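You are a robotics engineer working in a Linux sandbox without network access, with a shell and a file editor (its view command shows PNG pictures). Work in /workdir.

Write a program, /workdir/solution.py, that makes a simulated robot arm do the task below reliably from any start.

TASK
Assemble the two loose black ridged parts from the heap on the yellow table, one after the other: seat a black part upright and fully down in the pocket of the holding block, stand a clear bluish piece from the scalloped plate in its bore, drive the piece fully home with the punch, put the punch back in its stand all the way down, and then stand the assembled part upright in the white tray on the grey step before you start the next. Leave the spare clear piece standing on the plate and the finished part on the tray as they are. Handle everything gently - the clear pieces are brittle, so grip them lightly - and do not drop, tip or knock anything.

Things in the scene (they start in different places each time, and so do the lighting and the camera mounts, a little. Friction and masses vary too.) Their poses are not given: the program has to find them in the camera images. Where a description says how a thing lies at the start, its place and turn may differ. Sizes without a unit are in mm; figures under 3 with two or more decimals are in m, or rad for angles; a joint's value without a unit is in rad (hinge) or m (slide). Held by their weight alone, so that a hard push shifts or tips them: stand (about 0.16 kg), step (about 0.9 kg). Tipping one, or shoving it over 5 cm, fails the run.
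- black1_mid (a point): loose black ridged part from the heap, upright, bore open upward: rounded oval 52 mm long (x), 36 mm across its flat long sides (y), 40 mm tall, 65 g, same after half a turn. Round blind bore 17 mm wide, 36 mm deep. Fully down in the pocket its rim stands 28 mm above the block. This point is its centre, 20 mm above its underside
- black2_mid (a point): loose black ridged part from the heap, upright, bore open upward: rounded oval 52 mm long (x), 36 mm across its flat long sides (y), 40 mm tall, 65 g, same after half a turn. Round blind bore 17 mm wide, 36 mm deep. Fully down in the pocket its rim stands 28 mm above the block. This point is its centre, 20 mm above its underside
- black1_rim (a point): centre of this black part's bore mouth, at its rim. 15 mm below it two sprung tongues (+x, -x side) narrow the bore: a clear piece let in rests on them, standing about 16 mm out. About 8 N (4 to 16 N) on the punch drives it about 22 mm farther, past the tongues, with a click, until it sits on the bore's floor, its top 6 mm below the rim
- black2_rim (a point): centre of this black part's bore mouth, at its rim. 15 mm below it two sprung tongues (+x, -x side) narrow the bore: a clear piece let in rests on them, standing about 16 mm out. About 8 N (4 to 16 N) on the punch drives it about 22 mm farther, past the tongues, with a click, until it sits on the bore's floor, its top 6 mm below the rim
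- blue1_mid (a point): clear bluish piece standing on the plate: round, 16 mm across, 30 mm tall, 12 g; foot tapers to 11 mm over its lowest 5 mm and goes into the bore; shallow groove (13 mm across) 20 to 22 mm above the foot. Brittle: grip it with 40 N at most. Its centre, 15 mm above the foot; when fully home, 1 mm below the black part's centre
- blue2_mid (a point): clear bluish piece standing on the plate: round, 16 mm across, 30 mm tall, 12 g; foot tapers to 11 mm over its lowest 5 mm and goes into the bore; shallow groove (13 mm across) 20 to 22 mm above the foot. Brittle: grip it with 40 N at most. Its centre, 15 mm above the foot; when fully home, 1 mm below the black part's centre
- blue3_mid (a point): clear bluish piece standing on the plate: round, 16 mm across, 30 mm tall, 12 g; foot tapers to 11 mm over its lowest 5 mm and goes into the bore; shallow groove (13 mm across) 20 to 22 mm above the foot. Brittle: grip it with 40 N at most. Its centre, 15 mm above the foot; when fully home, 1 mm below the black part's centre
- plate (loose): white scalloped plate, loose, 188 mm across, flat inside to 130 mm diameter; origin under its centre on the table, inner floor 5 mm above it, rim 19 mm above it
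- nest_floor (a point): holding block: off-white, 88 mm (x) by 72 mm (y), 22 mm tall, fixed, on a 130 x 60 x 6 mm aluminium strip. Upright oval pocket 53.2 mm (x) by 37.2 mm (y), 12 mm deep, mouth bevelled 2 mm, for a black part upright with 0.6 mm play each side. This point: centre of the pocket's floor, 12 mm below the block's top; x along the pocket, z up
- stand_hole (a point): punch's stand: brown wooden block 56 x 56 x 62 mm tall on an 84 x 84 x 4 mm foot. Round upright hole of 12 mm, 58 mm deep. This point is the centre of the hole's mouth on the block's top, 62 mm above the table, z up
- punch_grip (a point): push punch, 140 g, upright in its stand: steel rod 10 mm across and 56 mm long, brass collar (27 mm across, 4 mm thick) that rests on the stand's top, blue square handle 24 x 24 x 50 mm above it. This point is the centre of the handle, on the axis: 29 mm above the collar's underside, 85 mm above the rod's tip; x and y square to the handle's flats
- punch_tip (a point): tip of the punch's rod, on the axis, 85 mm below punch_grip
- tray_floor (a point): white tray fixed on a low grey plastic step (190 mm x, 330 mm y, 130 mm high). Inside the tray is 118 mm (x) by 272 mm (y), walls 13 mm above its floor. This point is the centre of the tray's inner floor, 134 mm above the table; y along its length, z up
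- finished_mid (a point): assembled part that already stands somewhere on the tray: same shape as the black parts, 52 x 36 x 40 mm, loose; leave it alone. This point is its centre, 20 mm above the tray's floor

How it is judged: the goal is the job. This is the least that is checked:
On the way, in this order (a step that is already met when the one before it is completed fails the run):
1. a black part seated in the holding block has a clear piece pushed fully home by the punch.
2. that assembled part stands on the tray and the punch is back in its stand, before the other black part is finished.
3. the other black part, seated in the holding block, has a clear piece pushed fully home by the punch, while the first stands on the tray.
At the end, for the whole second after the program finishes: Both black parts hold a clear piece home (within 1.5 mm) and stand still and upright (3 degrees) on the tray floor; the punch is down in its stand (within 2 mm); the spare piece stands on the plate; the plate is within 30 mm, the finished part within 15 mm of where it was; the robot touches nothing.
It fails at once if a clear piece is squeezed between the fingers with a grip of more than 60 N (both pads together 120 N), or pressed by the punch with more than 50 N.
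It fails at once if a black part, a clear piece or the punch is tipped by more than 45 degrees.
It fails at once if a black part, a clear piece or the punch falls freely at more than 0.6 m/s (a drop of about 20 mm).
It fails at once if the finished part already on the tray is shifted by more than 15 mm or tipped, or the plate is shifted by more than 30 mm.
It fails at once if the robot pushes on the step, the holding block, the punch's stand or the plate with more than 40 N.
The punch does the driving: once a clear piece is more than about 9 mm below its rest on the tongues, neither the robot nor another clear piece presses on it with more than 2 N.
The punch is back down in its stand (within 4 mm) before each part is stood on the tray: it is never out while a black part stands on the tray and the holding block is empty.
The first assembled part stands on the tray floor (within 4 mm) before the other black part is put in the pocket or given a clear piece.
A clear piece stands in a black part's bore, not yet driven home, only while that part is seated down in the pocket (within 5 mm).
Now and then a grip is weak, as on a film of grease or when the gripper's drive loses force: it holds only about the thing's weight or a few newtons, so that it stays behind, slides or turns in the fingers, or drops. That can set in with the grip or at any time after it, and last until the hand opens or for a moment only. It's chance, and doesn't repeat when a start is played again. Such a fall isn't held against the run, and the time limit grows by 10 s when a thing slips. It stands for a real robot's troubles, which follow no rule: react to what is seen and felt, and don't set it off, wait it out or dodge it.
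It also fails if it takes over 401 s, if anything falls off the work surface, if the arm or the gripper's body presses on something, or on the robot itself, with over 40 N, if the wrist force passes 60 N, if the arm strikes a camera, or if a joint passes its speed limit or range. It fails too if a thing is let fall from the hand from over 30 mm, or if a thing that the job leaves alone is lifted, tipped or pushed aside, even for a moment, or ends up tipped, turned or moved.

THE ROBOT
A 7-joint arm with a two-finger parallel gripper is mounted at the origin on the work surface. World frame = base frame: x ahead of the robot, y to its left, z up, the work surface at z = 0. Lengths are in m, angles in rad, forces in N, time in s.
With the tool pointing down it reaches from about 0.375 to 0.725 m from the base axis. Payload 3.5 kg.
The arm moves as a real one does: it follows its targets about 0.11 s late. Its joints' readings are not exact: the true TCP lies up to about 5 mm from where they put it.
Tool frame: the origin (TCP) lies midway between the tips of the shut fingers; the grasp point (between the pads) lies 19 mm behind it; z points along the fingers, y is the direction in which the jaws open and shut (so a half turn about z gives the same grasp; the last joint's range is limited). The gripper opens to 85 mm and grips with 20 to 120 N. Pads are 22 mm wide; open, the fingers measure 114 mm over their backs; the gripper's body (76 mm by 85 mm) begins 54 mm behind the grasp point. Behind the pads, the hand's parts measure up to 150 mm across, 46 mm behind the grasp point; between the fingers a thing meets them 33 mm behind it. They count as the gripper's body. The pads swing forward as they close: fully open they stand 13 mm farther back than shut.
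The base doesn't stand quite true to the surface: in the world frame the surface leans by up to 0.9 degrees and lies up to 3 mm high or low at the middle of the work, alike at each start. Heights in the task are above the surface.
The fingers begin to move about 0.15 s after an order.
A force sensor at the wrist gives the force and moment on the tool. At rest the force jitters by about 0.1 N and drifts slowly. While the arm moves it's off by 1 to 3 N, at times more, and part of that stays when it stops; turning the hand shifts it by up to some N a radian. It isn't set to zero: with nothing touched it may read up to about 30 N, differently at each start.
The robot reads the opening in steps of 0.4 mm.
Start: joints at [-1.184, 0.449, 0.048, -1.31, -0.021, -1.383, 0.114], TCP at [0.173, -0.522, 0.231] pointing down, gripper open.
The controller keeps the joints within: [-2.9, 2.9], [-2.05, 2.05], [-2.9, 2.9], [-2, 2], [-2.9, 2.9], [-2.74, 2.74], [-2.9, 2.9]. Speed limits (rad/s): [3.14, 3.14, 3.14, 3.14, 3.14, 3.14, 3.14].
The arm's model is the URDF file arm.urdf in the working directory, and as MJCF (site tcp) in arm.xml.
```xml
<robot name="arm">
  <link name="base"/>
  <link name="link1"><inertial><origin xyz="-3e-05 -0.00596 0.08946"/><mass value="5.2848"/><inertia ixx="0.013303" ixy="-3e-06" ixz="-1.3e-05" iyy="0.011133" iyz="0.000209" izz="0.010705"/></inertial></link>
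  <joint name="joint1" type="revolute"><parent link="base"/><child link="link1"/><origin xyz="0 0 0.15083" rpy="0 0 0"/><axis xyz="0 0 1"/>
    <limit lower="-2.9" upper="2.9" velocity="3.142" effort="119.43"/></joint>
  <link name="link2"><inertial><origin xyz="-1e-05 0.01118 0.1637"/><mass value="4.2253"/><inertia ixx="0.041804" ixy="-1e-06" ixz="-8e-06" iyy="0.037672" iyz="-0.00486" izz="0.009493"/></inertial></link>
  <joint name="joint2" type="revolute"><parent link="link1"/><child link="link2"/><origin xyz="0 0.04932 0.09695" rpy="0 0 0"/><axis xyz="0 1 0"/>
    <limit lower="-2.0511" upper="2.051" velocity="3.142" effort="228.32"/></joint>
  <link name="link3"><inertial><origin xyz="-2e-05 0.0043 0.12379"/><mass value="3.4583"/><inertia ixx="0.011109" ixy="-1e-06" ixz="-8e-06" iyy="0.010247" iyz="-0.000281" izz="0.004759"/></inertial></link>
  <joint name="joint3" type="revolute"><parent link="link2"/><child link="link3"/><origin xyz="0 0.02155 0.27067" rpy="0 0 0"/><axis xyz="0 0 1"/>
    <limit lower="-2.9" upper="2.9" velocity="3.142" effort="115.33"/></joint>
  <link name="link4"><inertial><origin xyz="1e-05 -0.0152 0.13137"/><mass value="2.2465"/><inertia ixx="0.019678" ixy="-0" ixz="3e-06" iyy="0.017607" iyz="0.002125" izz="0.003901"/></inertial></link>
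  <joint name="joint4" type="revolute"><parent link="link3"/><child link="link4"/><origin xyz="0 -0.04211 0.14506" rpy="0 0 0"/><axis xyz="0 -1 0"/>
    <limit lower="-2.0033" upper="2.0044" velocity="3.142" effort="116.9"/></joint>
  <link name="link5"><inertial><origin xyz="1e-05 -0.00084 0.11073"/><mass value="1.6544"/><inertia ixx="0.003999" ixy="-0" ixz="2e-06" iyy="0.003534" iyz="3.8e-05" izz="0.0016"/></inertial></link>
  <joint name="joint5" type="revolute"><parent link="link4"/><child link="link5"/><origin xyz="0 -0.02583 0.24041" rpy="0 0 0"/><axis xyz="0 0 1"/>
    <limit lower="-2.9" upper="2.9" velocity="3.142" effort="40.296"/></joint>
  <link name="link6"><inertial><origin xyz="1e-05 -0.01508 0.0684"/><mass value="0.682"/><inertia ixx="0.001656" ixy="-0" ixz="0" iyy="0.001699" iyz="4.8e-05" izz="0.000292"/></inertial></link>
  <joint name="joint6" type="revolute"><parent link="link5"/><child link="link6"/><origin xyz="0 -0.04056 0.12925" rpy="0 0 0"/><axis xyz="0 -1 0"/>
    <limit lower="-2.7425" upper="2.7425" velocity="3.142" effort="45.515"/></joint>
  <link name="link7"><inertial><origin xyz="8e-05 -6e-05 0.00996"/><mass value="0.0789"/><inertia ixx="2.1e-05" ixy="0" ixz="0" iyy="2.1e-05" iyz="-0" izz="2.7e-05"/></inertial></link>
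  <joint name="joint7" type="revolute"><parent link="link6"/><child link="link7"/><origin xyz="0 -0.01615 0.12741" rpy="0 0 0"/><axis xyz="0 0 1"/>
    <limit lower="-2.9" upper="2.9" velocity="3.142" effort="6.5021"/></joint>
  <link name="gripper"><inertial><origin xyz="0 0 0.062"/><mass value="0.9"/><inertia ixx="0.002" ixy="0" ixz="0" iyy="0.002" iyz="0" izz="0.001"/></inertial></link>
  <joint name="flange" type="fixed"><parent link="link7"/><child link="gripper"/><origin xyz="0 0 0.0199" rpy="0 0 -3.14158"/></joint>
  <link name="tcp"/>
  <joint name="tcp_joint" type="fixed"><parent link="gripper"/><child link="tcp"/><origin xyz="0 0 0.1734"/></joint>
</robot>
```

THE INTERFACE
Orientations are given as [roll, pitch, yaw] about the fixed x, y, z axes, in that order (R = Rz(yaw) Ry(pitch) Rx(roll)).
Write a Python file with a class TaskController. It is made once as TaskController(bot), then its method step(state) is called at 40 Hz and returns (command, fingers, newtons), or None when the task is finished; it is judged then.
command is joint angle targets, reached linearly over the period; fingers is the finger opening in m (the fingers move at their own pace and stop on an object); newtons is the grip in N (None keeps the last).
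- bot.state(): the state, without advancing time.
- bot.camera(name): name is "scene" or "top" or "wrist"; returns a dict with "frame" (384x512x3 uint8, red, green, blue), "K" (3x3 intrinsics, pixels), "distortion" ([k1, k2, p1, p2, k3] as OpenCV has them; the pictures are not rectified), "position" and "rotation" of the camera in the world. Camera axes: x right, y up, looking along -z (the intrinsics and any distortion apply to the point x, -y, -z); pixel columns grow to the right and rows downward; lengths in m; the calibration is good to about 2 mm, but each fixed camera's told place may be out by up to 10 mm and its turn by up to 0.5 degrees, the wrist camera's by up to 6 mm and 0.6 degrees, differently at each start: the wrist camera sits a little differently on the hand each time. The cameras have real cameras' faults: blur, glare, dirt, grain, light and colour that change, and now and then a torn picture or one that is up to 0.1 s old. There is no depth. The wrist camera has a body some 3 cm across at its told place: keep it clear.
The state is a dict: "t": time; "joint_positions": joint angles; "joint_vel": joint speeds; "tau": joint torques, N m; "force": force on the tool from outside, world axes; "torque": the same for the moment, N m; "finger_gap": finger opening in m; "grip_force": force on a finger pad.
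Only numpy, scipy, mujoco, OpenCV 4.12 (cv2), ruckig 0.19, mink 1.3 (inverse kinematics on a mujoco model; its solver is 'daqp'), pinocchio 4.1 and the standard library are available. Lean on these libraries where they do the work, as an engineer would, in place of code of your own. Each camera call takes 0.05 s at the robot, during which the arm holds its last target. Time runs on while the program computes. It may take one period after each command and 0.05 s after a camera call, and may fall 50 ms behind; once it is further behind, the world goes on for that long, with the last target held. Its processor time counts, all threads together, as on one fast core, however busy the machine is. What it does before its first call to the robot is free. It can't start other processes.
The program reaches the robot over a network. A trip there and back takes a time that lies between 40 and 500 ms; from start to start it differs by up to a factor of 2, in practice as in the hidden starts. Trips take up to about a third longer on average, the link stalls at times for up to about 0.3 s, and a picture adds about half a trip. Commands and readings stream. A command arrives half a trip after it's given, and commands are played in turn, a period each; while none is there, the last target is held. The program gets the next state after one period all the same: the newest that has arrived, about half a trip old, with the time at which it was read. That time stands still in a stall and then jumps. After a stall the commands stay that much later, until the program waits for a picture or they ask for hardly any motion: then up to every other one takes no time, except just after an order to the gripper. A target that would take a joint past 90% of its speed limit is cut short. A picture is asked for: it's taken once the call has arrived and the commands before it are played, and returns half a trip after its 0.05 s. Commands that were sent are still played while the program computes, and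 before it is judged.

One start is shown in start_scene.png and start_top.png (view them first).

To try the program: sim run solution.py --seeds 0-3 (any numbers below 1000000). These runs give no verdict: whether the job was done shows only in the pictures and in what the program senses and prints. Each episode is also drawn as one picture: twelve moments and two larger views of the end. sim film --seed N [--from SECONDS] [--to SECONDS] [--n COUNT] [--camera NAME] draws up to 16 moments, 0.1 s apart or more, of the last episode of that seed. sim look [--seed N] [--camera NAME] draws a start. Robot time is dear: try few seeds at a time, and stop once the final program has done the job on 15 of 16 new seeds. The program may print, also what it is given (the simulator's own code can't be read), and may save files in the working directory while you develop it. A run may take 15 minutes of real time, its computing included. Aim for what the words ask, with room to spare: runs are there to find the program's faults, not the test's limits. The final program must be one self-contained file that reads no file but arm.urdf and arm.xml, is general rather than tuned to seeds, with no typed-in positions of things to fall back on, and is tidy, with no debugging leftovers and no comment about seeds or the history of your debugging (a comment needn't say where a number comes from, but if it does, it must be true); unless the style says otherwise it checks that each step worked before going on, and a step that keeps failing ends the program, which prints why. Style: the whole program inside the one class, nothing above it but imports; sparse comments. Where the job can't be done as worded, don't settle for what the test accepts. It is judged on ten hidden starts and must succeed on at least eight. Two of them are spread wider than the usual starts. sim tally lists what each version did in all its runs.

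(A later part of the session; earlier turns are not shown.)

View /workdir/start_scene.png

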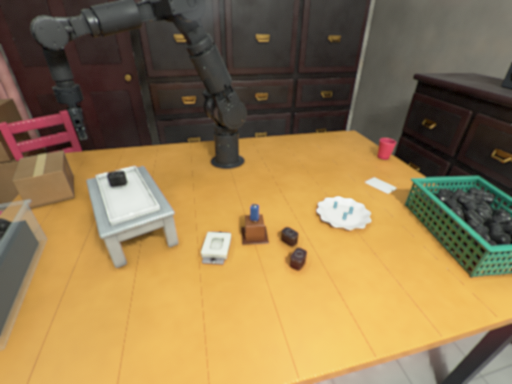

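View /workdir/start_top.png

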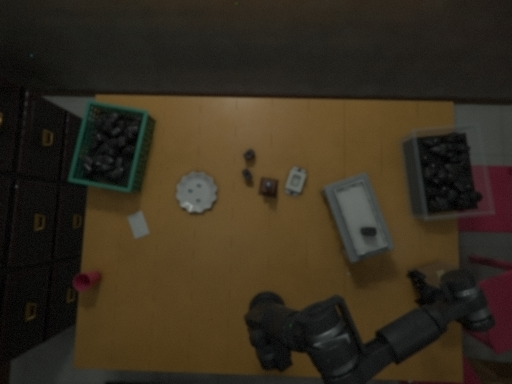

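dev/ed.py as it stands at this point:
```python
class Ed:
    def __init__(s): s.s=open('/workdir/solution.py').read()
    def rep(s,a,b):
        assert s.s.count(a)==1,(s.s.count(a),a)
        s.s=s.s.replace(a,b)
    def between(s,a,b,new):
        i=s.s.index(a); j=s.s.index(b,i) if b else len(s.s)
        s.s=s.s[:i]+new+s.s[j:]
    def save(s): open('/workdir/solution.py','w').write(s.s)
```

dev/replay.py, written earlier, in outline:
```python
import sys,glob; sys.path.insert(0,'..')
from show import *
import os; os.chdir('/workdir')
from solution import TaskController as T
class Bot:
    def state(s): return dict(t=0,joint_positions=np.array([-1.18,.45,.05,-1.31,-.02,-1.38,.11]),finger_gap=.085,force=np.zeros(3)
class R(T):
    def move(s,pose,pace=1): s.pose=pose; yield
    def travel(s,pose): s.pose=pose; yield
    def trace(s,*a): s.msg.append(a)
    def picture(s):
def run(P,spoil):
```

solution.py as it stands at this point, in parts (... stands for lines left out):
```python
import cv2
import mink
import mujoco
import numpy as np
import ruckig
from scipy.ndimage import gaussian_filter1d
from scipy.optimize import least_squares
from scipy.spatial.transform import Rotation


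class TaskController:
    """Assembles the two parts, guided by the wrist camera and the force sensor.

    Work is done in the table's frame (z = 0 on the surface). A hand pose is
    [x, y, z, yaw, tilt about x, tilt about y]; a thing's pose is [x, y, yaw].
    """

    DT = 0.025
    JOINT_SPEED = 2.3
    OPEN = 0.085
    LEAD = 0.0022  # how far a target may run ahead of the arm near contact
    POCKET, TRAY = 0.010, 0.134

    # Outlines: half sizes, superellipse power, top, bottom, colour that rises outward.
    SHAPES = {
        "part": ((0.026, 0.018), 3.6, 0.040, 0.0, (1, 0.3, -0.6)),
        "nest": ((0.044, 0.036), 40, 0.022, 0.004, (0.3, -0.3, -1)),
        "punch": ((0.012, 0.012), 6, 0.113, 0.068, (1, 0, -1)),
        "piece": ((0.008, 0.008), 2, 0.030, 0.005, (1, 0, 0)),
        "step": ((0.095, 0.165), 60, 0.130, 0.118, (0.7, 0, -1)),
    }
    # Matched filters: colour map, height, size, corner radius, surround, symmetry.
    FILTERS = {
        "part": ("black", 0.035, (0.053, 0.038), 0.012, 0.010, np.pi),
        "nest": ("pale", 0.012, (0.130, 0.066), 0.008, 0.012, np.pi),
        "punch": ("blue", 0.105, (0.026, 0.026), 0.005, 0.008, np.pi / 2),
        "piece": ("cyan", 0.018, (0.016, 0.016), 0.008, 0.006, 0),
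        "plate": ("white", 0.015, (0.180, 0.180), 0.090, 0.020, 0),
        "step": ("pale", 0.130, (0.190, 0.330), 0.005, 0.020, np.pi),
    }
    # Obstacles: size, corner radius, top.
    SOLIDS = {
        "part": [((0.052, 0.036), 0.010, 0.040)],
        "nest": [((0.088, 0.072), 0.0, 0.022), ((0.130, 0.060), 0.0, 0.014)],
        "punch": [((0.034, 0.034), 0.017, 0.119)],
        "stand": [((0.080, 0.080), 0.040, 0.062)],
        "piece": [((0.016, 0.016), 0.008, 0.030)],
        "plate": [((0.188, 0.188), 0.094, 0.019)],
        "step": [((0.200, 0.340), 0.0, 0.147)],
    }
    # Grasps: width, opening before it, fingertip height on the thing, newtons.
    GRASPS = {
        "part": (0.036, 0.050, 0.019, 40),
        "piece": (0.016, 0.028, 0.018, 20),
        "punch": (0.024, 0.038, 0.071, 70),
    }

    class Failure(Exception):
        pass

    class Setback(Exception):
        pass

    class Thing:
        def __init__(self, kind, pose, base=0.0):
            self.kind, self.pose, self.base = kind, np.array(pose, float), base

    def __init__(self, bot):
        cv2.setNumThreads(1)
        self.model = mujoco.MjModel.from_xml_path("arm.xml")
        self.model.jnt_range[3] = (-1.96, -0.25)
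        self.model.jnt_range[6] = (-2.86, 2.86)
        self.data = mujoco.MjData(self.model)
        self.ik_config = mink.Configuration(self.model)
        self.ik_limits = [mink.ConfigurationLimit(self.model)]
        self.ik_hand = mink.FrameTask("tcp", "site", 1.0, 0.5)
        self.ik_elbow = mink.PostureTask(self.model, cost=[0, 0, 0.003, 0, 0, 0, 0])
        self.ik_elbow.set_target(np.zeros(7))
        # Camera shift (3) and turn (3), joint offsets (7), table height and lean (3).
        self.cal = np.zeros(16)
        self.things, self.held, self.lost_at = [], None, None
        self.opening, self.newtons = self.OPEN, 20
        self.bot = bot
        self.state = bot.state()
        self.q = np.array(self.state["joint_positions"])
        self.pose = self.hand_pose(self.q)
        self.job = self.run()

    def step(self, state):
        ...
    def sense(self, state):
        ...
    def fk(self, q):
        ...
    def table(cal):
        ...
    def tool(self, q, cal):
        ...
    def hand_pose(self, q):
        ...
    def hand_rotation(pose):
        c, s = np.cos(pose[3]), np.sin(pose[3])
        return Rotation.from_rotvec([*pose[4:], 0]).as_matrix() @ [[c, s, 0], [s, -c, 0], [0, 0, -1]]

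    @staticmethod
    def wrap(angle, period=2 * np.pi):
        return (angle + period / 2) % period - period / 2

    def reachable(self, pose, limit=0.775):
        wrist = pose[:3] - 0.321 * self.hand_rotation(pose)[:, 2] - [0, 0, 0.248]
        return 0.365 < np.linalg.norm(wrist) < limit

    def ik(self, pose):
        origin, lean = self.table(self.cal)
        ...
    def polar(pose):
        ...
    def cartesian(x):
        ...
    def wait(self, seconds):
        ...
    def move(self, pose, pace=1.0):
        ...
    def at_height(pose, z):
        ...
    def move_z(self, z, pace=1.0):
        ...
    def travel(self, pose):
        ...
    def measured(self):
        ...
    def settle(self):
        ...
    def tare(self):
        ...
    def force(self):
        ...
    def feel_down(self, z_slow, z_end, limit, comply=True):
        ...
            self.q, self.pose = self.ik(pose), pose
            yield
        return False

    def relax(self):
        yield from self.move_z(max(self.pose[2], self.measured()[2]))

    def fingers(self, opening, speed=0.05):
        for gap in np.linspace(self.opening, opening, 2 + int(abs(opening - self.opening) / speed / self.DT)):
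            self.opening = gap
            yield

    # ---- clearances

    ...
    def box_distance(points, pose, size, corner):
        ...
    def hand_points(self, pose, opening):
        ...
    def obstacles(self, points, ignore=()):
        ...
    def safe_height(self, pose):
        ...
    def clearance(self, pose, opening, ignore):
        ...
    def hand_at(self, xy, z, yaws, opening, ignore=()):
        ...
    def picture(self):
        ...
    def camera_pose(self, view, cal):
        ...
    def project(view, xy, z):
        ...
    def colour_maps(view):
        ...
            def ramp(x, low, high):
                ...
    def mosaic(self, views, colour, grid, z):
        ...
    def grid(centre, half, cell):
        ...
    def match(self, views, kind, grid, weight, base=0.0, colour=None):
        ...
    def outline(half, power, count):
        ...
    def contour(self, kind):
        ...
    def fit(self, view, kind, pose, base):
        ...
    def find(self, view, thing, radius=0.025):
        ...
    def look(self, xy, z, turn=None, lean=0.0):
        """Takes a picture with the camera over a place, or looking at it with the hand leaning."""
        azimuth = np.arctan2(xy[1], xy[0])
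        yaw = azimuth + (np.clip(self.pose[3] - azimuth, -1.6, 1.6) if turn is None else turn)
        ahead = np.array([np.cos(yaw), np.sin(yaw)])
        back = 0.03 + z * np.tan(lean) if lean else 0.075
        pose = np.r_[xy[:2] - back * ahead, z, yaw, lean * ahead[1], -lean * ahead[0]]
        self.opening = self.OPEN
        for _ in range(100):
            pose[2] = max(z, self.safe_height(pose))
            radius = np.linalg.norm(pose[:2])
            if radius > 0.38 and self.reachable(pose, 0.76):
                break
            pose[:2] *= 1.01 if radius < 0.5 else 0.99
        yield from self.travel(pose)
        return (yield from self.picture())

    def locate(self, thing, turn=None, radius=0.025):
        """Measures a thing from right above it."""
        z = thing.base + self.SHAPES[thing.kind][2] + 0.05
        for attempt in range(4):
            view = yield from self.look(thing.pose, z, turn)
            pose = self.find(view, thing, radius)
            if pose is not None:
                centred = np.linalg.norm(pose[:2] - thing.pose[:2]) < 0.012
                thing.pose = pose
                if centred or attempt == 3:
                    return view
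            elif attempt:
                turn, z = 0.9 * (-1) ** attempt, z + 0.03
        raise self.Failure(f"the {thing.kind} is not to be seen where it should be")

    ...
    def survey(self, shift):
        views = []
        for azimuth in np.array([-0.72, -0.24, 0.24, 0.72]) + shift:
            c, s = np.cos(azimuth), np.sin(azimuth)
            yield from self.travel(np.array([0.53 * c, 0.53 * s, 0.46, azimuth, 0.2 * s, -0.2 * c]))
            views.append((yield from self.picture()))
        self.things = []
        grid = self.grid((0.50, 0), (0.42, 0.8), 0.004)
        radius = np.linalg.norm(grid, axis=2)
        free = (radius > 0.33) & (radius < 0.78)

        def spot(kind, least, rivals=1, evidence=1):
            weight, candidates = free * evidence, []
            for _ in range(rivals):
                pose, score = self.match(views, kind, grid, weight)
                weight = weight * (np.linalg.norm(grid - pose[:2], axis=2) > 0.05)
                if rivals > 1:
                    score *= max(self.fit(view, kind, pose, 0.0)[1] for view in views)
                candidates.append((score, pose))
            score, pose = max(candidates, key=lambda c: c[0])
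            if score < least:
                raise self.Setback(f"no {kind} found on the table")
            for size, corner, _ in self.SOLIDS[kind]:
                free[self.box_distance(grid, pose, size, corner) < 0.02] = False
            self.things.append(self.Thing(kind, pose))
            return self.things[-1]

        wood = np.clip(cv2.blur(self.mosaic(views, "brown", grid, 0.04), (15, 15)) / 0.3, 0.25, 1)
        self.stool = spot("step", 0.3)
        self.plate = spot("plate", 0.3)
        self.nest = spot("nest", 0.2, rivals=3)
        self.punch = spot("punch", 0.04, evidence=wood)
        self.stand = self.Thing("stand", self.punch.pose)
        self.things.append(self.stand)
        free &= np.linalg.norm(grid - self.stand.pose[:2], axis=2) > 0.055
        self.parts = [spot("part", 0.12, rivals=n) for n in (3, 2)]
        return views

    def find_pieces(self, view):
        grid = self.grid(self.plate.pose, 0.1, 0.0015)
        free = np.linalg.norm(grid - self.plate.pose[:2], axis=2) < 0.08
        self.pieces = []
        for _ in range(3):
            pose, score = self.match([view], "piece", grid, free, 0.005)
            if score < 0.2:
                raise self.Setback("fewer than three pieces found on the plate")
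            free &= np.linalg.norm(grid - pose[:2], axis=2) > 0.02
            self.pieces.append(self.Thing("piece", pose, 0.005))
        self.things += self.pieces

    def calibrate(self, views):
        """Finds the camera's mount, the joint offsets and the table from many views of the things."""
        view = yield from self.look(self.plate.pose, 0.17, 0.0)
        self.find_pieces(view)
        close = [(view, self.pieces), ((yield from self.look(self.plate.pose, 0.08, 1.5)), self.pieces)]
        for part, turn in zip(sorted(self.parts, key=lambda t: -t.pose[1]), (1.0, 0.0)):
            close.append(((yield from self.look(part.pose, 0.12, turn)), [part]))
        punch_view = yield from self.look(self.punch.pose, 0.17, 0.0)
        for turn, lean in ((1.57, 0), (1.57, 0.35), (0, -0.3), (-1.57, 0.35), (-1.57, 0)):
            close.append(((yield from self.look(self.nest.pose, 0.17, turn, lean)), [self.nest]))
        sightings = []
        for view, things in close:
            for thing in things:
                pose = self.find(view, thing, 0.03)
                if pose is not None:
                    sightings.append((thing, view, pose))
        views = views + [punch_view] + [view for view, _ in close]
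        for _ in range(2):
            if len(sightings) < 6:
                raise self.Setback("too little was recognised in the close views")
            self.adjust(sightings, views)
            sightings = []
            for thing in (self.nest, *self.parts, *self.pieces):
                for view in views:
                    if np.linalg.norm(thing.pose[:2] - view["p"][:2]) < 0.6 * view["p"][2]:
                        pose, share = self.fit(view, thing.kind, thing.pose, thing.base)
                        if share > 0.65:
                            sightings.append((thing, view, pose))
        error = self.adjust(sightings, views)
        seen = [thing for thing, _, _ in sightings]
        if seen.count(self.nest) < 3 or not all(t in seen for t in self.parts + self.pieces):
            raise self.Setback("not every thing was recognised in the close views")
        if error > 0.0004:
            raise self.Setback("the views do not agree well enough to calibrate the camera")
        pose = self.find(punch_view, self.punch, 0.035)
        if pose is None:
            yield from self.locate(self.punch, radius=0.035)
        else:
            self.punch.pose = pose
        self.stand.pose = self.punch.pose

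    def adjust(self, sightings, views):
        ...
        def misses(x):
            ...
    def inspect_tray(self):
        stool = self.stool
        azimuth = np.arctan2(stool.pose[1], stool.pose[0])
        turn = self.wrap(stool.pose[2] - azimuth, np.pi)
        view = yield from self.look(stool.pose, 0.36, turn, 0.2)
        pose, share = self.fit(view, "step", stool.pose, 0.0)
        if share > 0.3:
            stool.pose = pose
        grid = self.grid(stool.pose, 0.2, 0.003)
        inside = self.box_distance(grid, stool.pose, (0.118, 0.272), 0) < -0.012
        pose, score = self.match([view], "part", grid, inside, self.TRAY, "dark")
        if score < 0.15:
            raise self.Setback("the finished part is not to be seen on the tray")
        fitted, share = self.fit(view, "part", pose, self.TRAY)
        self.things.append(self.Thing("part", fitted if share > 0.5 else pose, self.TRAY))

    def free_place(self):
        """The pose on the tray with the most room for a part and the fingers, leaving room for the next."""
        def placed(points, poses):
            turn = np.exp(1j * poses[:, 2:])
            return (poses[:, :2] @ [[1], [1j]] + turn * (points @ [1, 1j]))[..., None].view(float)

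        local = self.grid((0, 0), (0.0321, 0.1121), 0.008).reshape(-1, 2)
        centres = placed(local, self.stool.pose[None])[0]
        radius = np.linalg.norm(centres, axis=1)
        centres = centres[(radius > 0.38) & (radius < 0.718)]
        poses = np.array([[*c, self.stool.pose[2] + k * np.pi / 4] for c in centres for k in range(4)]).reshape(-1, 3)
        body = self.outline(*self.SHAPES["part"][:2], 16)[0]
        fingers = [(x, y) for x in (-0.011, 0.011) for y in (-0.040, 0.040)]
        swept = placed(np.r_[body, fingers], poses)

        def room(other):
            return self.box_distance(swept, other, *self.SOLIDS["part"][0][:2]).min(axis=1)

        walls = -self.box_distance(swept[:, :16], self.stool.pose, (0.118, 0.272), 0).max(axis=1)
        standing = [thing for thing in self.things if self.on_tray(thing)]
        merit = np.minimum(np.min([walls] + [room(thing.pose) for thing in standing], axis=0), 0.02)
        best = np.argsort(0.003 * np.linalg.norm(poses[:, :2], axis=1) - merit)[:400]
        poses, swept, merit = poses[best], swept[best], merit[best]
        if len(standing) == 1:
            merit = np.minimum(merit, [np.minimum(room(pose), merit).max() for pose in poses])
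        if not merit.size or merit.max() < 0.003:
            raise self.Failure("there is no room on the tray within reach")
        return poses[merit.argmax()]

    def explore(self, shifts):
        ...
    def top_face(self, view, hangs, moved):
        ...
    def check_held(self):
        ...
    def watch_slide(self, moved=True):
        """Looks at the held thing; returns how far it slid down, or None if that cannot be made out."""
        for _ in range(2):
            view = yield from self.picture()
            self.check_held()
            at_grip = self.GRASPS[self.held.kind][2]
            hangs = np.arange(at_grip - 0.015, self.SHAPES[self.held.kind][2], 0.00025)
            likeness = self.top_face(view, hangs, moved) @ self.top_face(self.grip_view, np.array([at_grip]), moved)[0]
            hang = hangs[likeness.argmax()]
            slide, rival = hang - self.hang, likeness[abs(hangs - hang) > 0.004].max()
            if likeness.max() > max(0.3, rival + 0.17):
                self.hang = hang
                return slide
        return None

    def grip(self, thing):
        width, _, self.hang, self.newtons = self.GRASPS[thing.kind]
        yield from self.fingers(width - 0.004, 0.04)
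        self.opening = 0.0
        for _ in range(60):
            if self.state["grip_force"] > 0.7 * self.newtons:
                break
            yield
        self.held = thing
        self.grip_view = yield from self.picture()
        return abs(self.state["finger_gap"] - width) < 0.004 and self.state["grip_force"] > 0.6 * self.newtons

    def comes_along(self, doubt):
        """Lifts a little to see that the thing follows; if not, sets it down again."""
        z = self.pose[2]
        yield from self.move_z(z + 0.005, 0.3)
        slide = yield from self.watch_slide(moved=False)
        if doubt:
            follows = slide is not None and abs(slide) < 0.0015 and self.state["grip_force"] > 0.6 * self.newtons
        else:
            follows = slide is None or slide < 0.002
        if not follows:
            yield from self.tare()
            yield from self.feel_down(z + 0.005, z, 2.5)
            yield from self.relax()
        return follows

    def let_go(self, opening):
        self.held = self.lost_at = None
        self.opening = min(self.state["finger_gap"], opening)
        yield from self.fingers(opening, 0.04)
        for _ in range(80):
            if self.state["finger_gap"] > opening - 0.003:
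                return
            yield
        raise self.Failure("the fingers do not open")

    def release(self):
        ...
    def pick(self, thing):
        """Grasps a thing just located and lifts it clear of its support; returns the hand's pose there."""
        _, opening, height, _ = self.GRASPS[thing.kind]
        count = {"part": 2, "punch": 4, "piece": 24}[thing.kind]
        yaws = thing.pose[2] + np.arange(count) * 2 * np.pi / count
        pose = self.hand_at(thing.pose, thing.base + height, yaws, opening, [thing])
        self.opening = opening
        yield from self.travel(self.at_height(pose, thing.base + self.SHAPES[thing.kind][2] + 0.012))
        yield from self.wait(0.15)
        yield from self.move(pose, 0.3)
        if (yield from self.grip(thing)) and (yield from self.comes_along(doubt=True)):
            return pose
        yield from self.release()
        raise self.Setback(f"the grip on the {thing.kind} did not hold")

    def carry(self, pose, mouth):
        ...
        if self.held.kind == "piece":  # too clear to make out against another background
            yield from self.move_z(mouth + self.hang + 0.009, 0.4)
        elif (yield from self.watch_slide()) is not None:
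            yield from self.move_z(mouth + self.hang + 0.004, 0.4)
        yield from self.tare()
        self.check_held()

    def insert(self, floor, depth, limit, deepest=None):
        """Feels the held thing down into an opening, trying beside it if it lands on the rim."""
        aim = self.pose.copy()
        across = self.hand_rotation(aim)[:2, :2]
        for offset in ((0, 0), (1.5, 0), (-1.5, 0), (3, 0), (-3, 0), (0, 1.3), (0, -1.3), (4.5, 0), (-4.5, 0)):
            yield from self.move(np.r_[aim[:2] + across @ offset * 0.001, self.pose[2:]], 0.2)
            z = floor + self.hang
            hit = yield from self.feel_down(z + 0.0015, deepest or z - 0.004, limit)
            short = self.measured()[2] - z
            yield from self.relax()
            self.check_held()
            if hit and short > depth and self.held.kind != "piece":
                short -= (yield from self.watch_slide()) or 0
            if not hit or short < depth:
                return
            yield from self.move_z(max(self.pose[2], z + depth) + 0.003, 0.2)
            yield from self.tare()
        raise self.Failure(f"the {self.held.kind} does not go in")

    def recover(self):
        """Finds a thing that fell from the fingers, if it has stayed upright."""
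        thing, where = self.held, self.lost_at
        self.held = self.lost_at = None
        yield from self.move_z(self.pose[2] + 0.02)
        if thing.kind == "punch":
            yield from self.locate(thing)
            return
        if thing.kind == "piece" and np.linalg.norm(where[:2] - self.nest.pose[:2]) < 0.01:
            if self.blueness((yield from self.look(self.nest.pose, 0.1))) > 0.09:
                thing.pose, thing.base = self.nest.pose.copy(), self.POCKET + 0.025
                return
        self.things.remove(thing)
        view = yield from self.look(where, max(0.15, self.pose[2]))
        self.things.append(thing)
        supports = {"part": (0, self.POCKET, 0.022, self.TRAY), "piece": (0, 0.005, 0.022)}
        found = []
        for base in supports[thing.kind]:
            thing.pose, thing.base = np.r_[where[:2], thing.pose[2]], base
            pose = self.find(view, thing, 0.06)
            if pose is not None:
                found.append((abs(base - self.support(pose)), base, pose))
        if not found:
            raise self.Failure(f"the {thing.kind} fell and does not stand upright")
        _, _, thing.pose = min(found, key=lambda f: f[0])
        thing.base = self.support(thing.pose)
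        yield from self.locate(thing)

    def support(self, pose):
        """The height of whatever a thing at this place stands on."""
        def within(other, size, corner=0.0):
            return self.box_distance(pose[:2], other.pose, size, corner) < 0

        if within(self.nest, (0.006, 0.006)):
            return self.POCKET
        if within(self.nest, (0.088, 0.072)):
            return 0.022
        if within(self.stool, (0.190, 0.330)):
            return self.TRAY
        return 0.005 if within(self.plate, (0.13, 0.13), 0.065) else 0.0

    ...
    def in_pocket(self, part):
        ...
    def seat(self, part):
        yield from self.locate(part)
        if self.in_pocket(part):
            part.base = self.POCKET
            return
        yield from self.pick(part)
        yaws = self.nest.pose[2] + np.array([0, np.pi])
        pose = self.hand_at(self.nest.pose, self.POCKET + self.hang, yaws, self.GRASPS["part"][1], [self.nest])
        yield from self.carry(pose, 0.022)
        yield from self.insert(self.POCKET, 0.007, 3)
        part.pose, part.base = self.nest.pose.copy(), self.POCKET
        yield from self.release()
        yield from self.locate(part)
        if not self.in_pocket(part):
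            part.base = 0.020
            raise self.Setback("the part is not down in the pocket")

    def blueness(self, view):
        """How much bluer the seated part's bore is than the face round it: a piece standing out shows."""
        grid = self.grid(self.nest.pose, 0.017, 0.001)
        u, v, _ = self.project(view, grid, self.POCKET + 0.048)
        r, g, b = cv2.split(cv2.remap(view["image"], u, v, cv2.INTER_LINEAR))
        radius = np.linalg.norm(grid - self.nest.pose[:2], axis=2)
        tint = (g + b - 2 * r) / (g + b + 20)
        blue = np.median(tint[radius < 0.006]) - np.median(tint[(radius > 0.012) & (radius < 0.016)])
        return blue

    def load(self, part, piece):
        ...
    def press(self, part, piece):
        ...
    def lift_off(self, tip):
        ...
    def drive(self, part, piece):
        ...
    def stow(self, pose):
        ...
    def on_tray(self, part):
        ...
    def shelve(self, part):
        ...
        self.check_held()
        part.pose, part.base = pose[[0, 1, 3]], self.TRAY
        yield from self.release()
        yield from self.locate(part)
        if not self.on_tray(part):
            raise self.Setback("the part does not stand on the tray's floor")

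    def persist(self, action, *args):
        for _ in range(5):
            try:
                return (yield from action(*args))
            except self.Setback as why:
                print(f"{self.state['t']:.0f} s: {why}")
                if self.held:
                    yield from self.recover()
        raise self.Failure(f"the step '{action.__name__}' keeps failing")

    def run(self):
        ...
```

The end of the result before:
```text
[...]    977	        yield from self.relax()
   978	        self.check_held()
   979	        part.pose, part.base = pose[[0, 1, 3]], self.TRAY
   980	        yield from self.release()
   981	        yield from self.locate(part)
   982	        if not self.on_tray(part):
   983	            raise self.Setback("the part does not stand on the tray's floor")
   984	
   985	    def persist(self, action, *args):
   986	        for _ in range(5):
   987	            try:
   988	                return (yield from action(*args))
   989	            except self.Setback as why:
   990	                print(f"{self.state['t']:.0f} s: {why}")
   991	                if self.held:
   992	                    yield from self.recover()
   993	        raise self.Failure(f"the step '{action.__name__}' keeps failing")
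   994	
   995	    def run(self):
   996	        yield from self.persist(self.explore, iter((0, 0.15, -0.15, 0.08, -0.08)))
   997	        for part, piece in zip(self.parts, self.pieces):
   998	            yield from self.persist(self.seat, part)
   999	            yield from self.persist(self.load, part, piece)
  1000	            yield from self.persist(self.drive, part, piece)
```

```bash
cd /workdir/dev; python - <<'E'
from ed import *
e=Ed()
e.rep('''    [x, y, z, yaw, tilt about x, tilt about y]; a thing's pose is [x, y, yaw].
''','''    [x, y, z, yaw, tilt about x, tilt about y]; a thing's pose is [x, y, yaw], and
    its heights count from its base. A held thing's base is `hang` below the fingertips.
''')
e.rep('''    POCKET, TRAY = 0.010, 0.134
''','''
    # Heights above the table.
    PLATE, TRAY = 0.005, 0.134
    POCKET, BLOCK = 0.010, 0.022
    STOWED, STAND = 0.006, 0.062
    # Heights on a part: its rim, a piece's foot on the tongues, a piece's top when home.
    RIM, REST, HOME = 0.040, 0.025, 0.034
    TRAY_SIZE = (0.118, 0.272)
''')
e.rep("6, 0.113, 0.068,","6, 0.107, 0.062,")
e.rep('("blue", 0.105,','("blue", 0.099,')
e.rep("0.017, 0.119)]","0.017, 0.113)]")
e.rep("(0.024, 0.038, 0.071, 70)","(0.024, 0.038, 0.065, 70)")
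e.rep('''    class Failure(Exception):
        pass

    class Setback(Exception):
        pass
''','''    class Failure(Exception):
        """Ends the program."""

    class Setback(Exception):
        """Has the current step tried again."""
''')
e.rep("        self.opening, self.newtons = self.OPEN, 20\n","        self.hang, self.grip_view, self.zero = 0.0, None, np.zeros(3)\n        self.opening, self.newtons = self.OPEN, 20\n")
e.rep("def reachable(self, pose, limit=0.775):","def reachable(self, pose):")
e.rep("np.linalg.norm(wrist) < limit","np.linalg.norm(wrist) < 0.76")
e.rep("self.reachable(pose, 0.76)","self.reachable(pose)")
e.rep('''    def fingers(self, opening, speed=0.05):
        for gap in np.linspace(self.opening, opening, 2 + int(abs(opening - self.opening) / speed / self.DT)):''','''    def fingers(self, opening):
        for gap in np.linspace(self.opening, opening, 2 + int(abs(opening - self.opening) / 0.001)):''')
e.rep("self.fingers(width - 0.004, 0.04)","self.fingers(width - 0.004)")
e.rep("self.fingers(opening, 0.04)","self.fingers(opening)")
e.rep('''            if np.linalg.norm(self.measured() - self.pose[:3]) < 0.0005 and \\
                    np.abs(self.state["joint_vel"]).max() < 0.01:''','''            arrived = np.linalg.norm(self.measured() - self.pose[:3]) < 0.0005
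            if arrived and np.abs(self.state["joint_vel"]).max() < 0.01:''')
e.rep('''    def locate(self, thing, turn=None, radius=0.025):
        """Measures a thing from right above it."""
        z = thing''','''    def locate(self, thing, radius=0.025):
        """Measures a thing from right above it."""
        turn, z = None, thing''')
e.rep("attempt == 3:\n                    return view","attempt == 3:\n                    return")
e.rep("def spot(kind, least, rivals=1, evidence=1):","def spot(kind, least, rivals=1, evidence=1, base=0.0):")
e.rep("self.match(views, kind, grid, weight)","self.match(views, kind, grid, weight, base)")
e.rep("self.fit(view, kind, pose, 0.0)[1]","self.fit(view, kind, pose, base)[1]")
e.rep("self.things.append(self.Thing(kind, pose))","self.things.append(self.Thing(kind, pose, base))")
e.rep("evidence=wood)","evidence=wood, base=self.STOWED)")
e.rep('grid, free, 0.005)','grid, free, self.PLATE)')
e.rep('self.Thing("piece", pose, 0.005)','self.Thing("piece", pose, self.PLATE)')
e.s=e.s.replace("pose, (0.118, 0.272), 0)","pose, self.TRAY_SIZE, 0)")
e.rep("(radius < 0.718)]","(radius < 0.728)]")
e.rep('''        merit = np.minimum(np.min([walls] + [room(thing.pose) for thing in standing], axis=0), 0.02)
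        best = np.argsort(0.003 * np.linalg.norm(poses[:, :2], axis=1) - merit)[:400]
''','''        radius = np.linalg.norm(poses[:, :2], axis=1)
        reach = np.minimum(0.735 - radius, 0.02)
        merit = np.min([walls, reach] + [room(thing.pose) for thing in standing], axis=0)
        best = np.argsort(0.003 * radius - merit)[:400]
''')
e.rep("        poses = np.array([[*c, self.stool.pose[2] + k * np.pi / 4] for c in centres for k in range(4)]).reshape(-1, 3)\n","        yaws = self.stool.pose[2] + np.arange(4) * np.pi / 4\n        poses = np.array([[*centre, yaw] for centre in centres for yaw in yaws]).reshape(-1, 3)\n")
e.between('''        for _ in range(2):
            view = yield from self.picture()''','''            hang = hangs[''','''        at_grip = self.GRASPS[self.held.kind][2]
        gripped = self.top_face(self.grip_view, np.array([at_grip]), moved)[0]
        hangs = np.arange(at_grip - 0.015, self.SHAPES[self.held.kind][2], 0.00025)
        for _ in range(2):
            view = yield from self.picture()
            self.check_held()
            likeness = self.top_face(view, hangs, moved) @ gripped
''')
e.rep('''        """Lifts a little to see that the thing follows; if not, sets it down again."""''','''        """Lifts a little to see that the thing follows; if not, or on any doubt if asked, sets it down."""''')
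e.rep('''        self.opening = opening
        yield from self.travel(self.at_height(pose, thing.base''','''        if self.clearance(pose, opening, [thing]) < -0.012:
            raise self.Failure(f"there is no room for the hand beside the {thing.kind}")
        self.opening = opening
        yield from self.travel(self.at_height(pose, thing.base''')
e.rep('''    def insert(self, floor, depth, limit, deepest=None):
        """Feels the held thing down into an opening, trying beside it if it lands on the rim."""''','''    def insert(self, floor, slack, limit, z_end=None):
        """Feels the held thing down an opening; if stopped more than slack above floor, tries beside it."""''')
e.rep("deepest or z - 0.004","z_end or z - 0.004")
e.rep("short > depth and","short > slack and"); e.rep("short < depth:","short < slack:"); e.rep("z + depth)","z + slack)")
e.rep('''            if self.blueness((yield from self.look(self.nest.pose, 0.1))) > 0.09:
                thing.pose, thing.base = self.nest.pose.copy(), self.POCKET + 0.025''','''            if (yield from self.piece_stands_out()):
                thing.pose, thing.base = self.nest.pose.copy(), self.POCKET + self.REST''')
e.rep('{"part": (0, self.POCKET, 0.022, self.TRAY), "piece": (0, 0.005, 0.022)}','{"part": (0, self.POCKET, self.BLOCK, self.TRAY), "piece": (0, self.PLATE, self.BLOCK)}')
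e.rep("found.append((abs(base - self.support(pose)), base, pose))","found.append((abs(base - self.support(pose)), pose))")
e.rep("_, _, thing.pose = min(found, key=lambda f: f[0])","thing.pose = min(found, key=lambda f: f[0])[1]")
e.rep("            return 0.022\n","            return self.BLOCK\n")
e.rep("return 0.005 if within","return self.PLATE if within")
e.rep("self.carry(pose, 0.022)","self.carry(pose, self.BLOCK)")
e.rep("part.base = 0.020","part.base = self.BLOCK")
e.between("    def blueness(","    def persist(",'''    def piece_stands_out(self, turn=None):
        """Whether the seated part's bore is bluer than the face round it."""
        view = yield from self.look(self.nest.pose, 0.1, turn)
        grid = self.grid(self.nest.pose, 0.017, 0.001)
        u, v, _ = self.project(view, grid, self.POCKET + self.RIM + 0.008)
        r, g, b = cv2.split(cv2.remap(view["image"], u, v, cv2.INTER_LINEAR))
        radius = np.linalg.norm(grid - self.nest.pose[:2], axis=2)
        tint = (g + b - 2 * r) / (g + b + 20)
        return np.median(tint[radius < 0.006]) - np.median(tint[(radius > 0.012) & (radius < 0.016)]) > 0.09

    def load(self, part, piece):
        rim, rest = part.base + self.RIM, part.base + self.REST
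        if np.linalg.norm(piece.pose[:2] - part.pose[:2]) > 0.004:
            yield from self.locate(piece)
            yield from self.pick(piece)
            yaws = self.pose[3] + np.arange(12) * np.pi / 6
            pose = self.hand_at(part.pose, rest + self.hang, yaws, self.GRASPS["piece"][1], [part])
            yield from self.carry(pose, rim)
            yield from self.insert(rest, 0.010, 1.5, rim + 0.0015)
            piece.pose, piece.base = part.pose.copy(), rest
            yield from self.release()
        for turn in (None, 0.8, -0.8):
            if (yield from self.piece_stands_out(turn)):
                return
        raise self.Failure("no clear piece is to be seen in the bore")

    def press(self, home):
        """Drives the piece until the punch's tip meets a hard stop at the height home."""
        for limit in (20, 24, 28, 30):
            z = home + self.hang
            hit = yield from self.feel_down(z + 0.002, z - 0.010, limit, comply=False)
            stop = self.measured()[2]
            yield from self.move_z(stop, 0.3)
            yield from self.watch_slide()
            if hit and stop - self.hang - home < 0.0035:
                return
            yield from self.move_z(stop + 0.002, 0.3)
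            yield from self.tare()
        raise self.Failure("the piece does not go home")

    def lift_off(self, home):
        """Lifts the punch off the piece, gripping it afresh if it stays behind."""
        width, _, height, _ = self.GRASPS["punch"]
        for _ in range(4):
            if (yield from self.comes_along(doubt=False)):
                return
            yield from self.let_go(width + 0.008)
            yield from self.move_z(home + height, 0.5)
            yield from self.grip(self.punch)
        raise self.Failure("the punch cannot be gripped firmly")

    def stow(self, pose):
        yield from self.carry(pose, self.STAND)
        entered = self.STAND - 0.008 + min(self.hang, self.GRASPS["punch"][2])
        yield from self.insert(self.STAND - 0.010, 0.0, 3, entered)
        z = self.STOWED + self.hang
        yield from self.move_z(z + 0.012, 0.2)
        yield from self.tare()
        yield from self.feel_down(z + 0.0015, z - 0.007, 3)
        yield from self.relax()
        if self.pose[2] > z + 0.002:
            yield from self.watch_slide()
        self.check_held()
        if self.pose[2] - self.hang > self.STOWED + 0.003:
            raise self.Failure("the punch does not go down in its stand")
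        yield from self.release()

    def drive(self, part, piece):
        yield from self.locate(self.punch)
        if piece not in self.things:  # already driven home, and the punch has dropped back into its stand
            return
        at_stand = yield from self.pick(self.punch)
        yield from self.move_z(self.STAND + self.hang + 0.017, 0.6)
        home = part.base + self.HOME
        yaws = at_stand[3] + np.arange(12) * np.pi / 6
        pose = self.hand_at(part.pose, home + self.hang, yaws, self.GRASPS["punch"][1], [part, piece])
        yield from self.carry(pose, piece.base + self.SHAPES["piece"][2])
        yield from self.press(home)
        self.things.remove(piece)
        yield from self.lift_off(home)
        yield from self.stow(at_stand)

    def on_tray(self, part):
        inside = self.box_distance(part.pose[:2], self.stool.pose, self.TRAY_SIZE, 0) < -0.016
        return inside and part.base == self.TRAY

    def shelve(self, part):
        yield from self.locate(part)
        if self.on_tray(part):
            return
        place = self.free_place()
        yield from self.pick(part)
        yaws = place[2] + np.array([0, np.pi])
        pose = self.hand_at(place, self.TRAY + self.hang, yaws, self.GRASPS["part"][1], [self.stool])
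        yield from self.carry(pose, self.TRAY + 0.003)
        z = self.TRAY + self.hang
        yield from self.feel_down(z + 0.003, z - 0.008, 2.5)
        yield from self.relax()
        self.check_held()
        part.pose, part.base = pose[[0, 1, 3]], self.TRAY
        yield from self.release()
        yield from self.locate(part)
        if not self.on_tray(part):
            raise self.Setback("the part does not stand on the tray's floor")

''')
e.rep("                return (yield from action(*args))\n","                yield from action(*args)\n                return\n")
e.save()
E
cd ..; awk 'length>120' solution.py; mkdir -p data/b5; mv data/r_* data/b5; cp data/b3/r_34076.pkl data/b3/r_43443.pkl data/; (cd dev; python - <<'E'
from replay import *
for id in (34076,43443):
    L,P=load(id); c=R(Bot()); c.P=iter(P); c.spoil=lambda x:x
    for _ in c.explore(iter([0])): pass
    print([(t.kind,t.pose,t.base) for t in c.things if t.kind in('punch','stand')],c.free_place())
E
) && time sim run solution.py --seeds 100-103
```

```text
[('punch', array([ 0.72, -0.  , -0.05]), 0.006), ('stand', array([ 0.72, -0.  , -0.05]), 0.0)] [ 0.63 -0.33  3.62]
[('punch', array([0.68, 0.  , 0.87]), 0.006), ('stand', array([0.68, 0.  , 0.87]), 0.0)] [ 0.42 -0.26  3.51]
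seed 100: ran (116.65 s, 2.9 s of it while the program computed)
  peaks (forces smoothed over 0.04 s; joint_speed as a share of its limit): {'wrist_N': 22.87, 'joint_speed': 0.71}
  printed:
    Stopped at 114 s: there is no room for the hand beside the part
seed 101: ran (271.74 s, 3.8 s of it while the program computed)
  peaks (forces smoothed over 0.04 s; joint_speed as a share of its limit): {'wrist_N': 22.64, 'joint_speed': 0.68}
  printed:
    250 s: the grip on the part did not hold
    Done at 270 s
seed 102: ran (253.72 s, 3.28 s of it while the program computed)
  peaks (forces smoothed over 0.04 s; joint_speed as a share of its limit): {'wrist_N': 22.61, 'joint_speed': 0.68}
  printed:
    44 s: the grip on the part did not hold
    Done at 252 s
seed 103: ran (256.02 s, 3.51 s of it while the program computed)
  peaks (forces smoothed over 0.04 s; joint_speed as a share of its limit): {'wrist_N': 21.95, 'joint_speed': 0.66}
  printed:
    45 s: the grip on the part did not hold
    199 s: the grip on the punch did not hold
    Done at 255 s
seed 100 drawn, picture: /workdir/pics/film_42_100.png
seed 101 drawn, picture: /workdir/pics/film_42_101.png
seed 102 drawn, picture: /workdir/pics/film_42_102.png
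seed 103 drawn, picture: /workdir/pics/film_42_103.png
4 run

real	5m52.793s
user	0m0.021s
sys	0m0.004s
```

View /workdir/pics/film_42_100.png

```bash
cd /workdir; sim film --seed 100 --from 47 --to 55 --n 8 --camera wrist; sim film --seed 100 --from 47 --to 55 --n 8 --camera top
```

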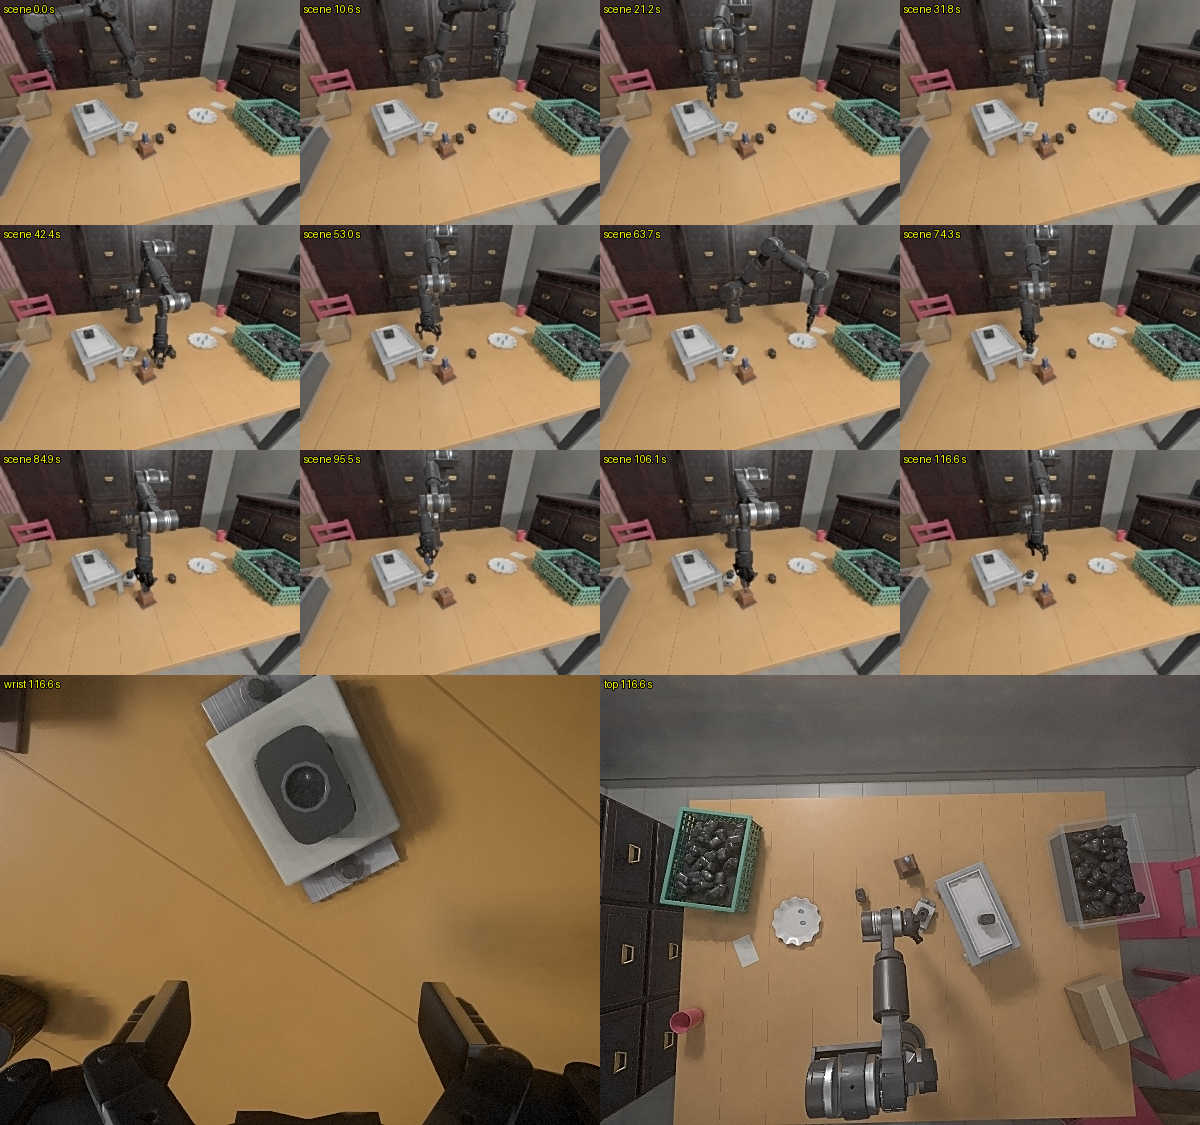

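```text
picture: /workdir/pics/part_0_100.png
picture: /workdir/pics/part_1_100.png
```

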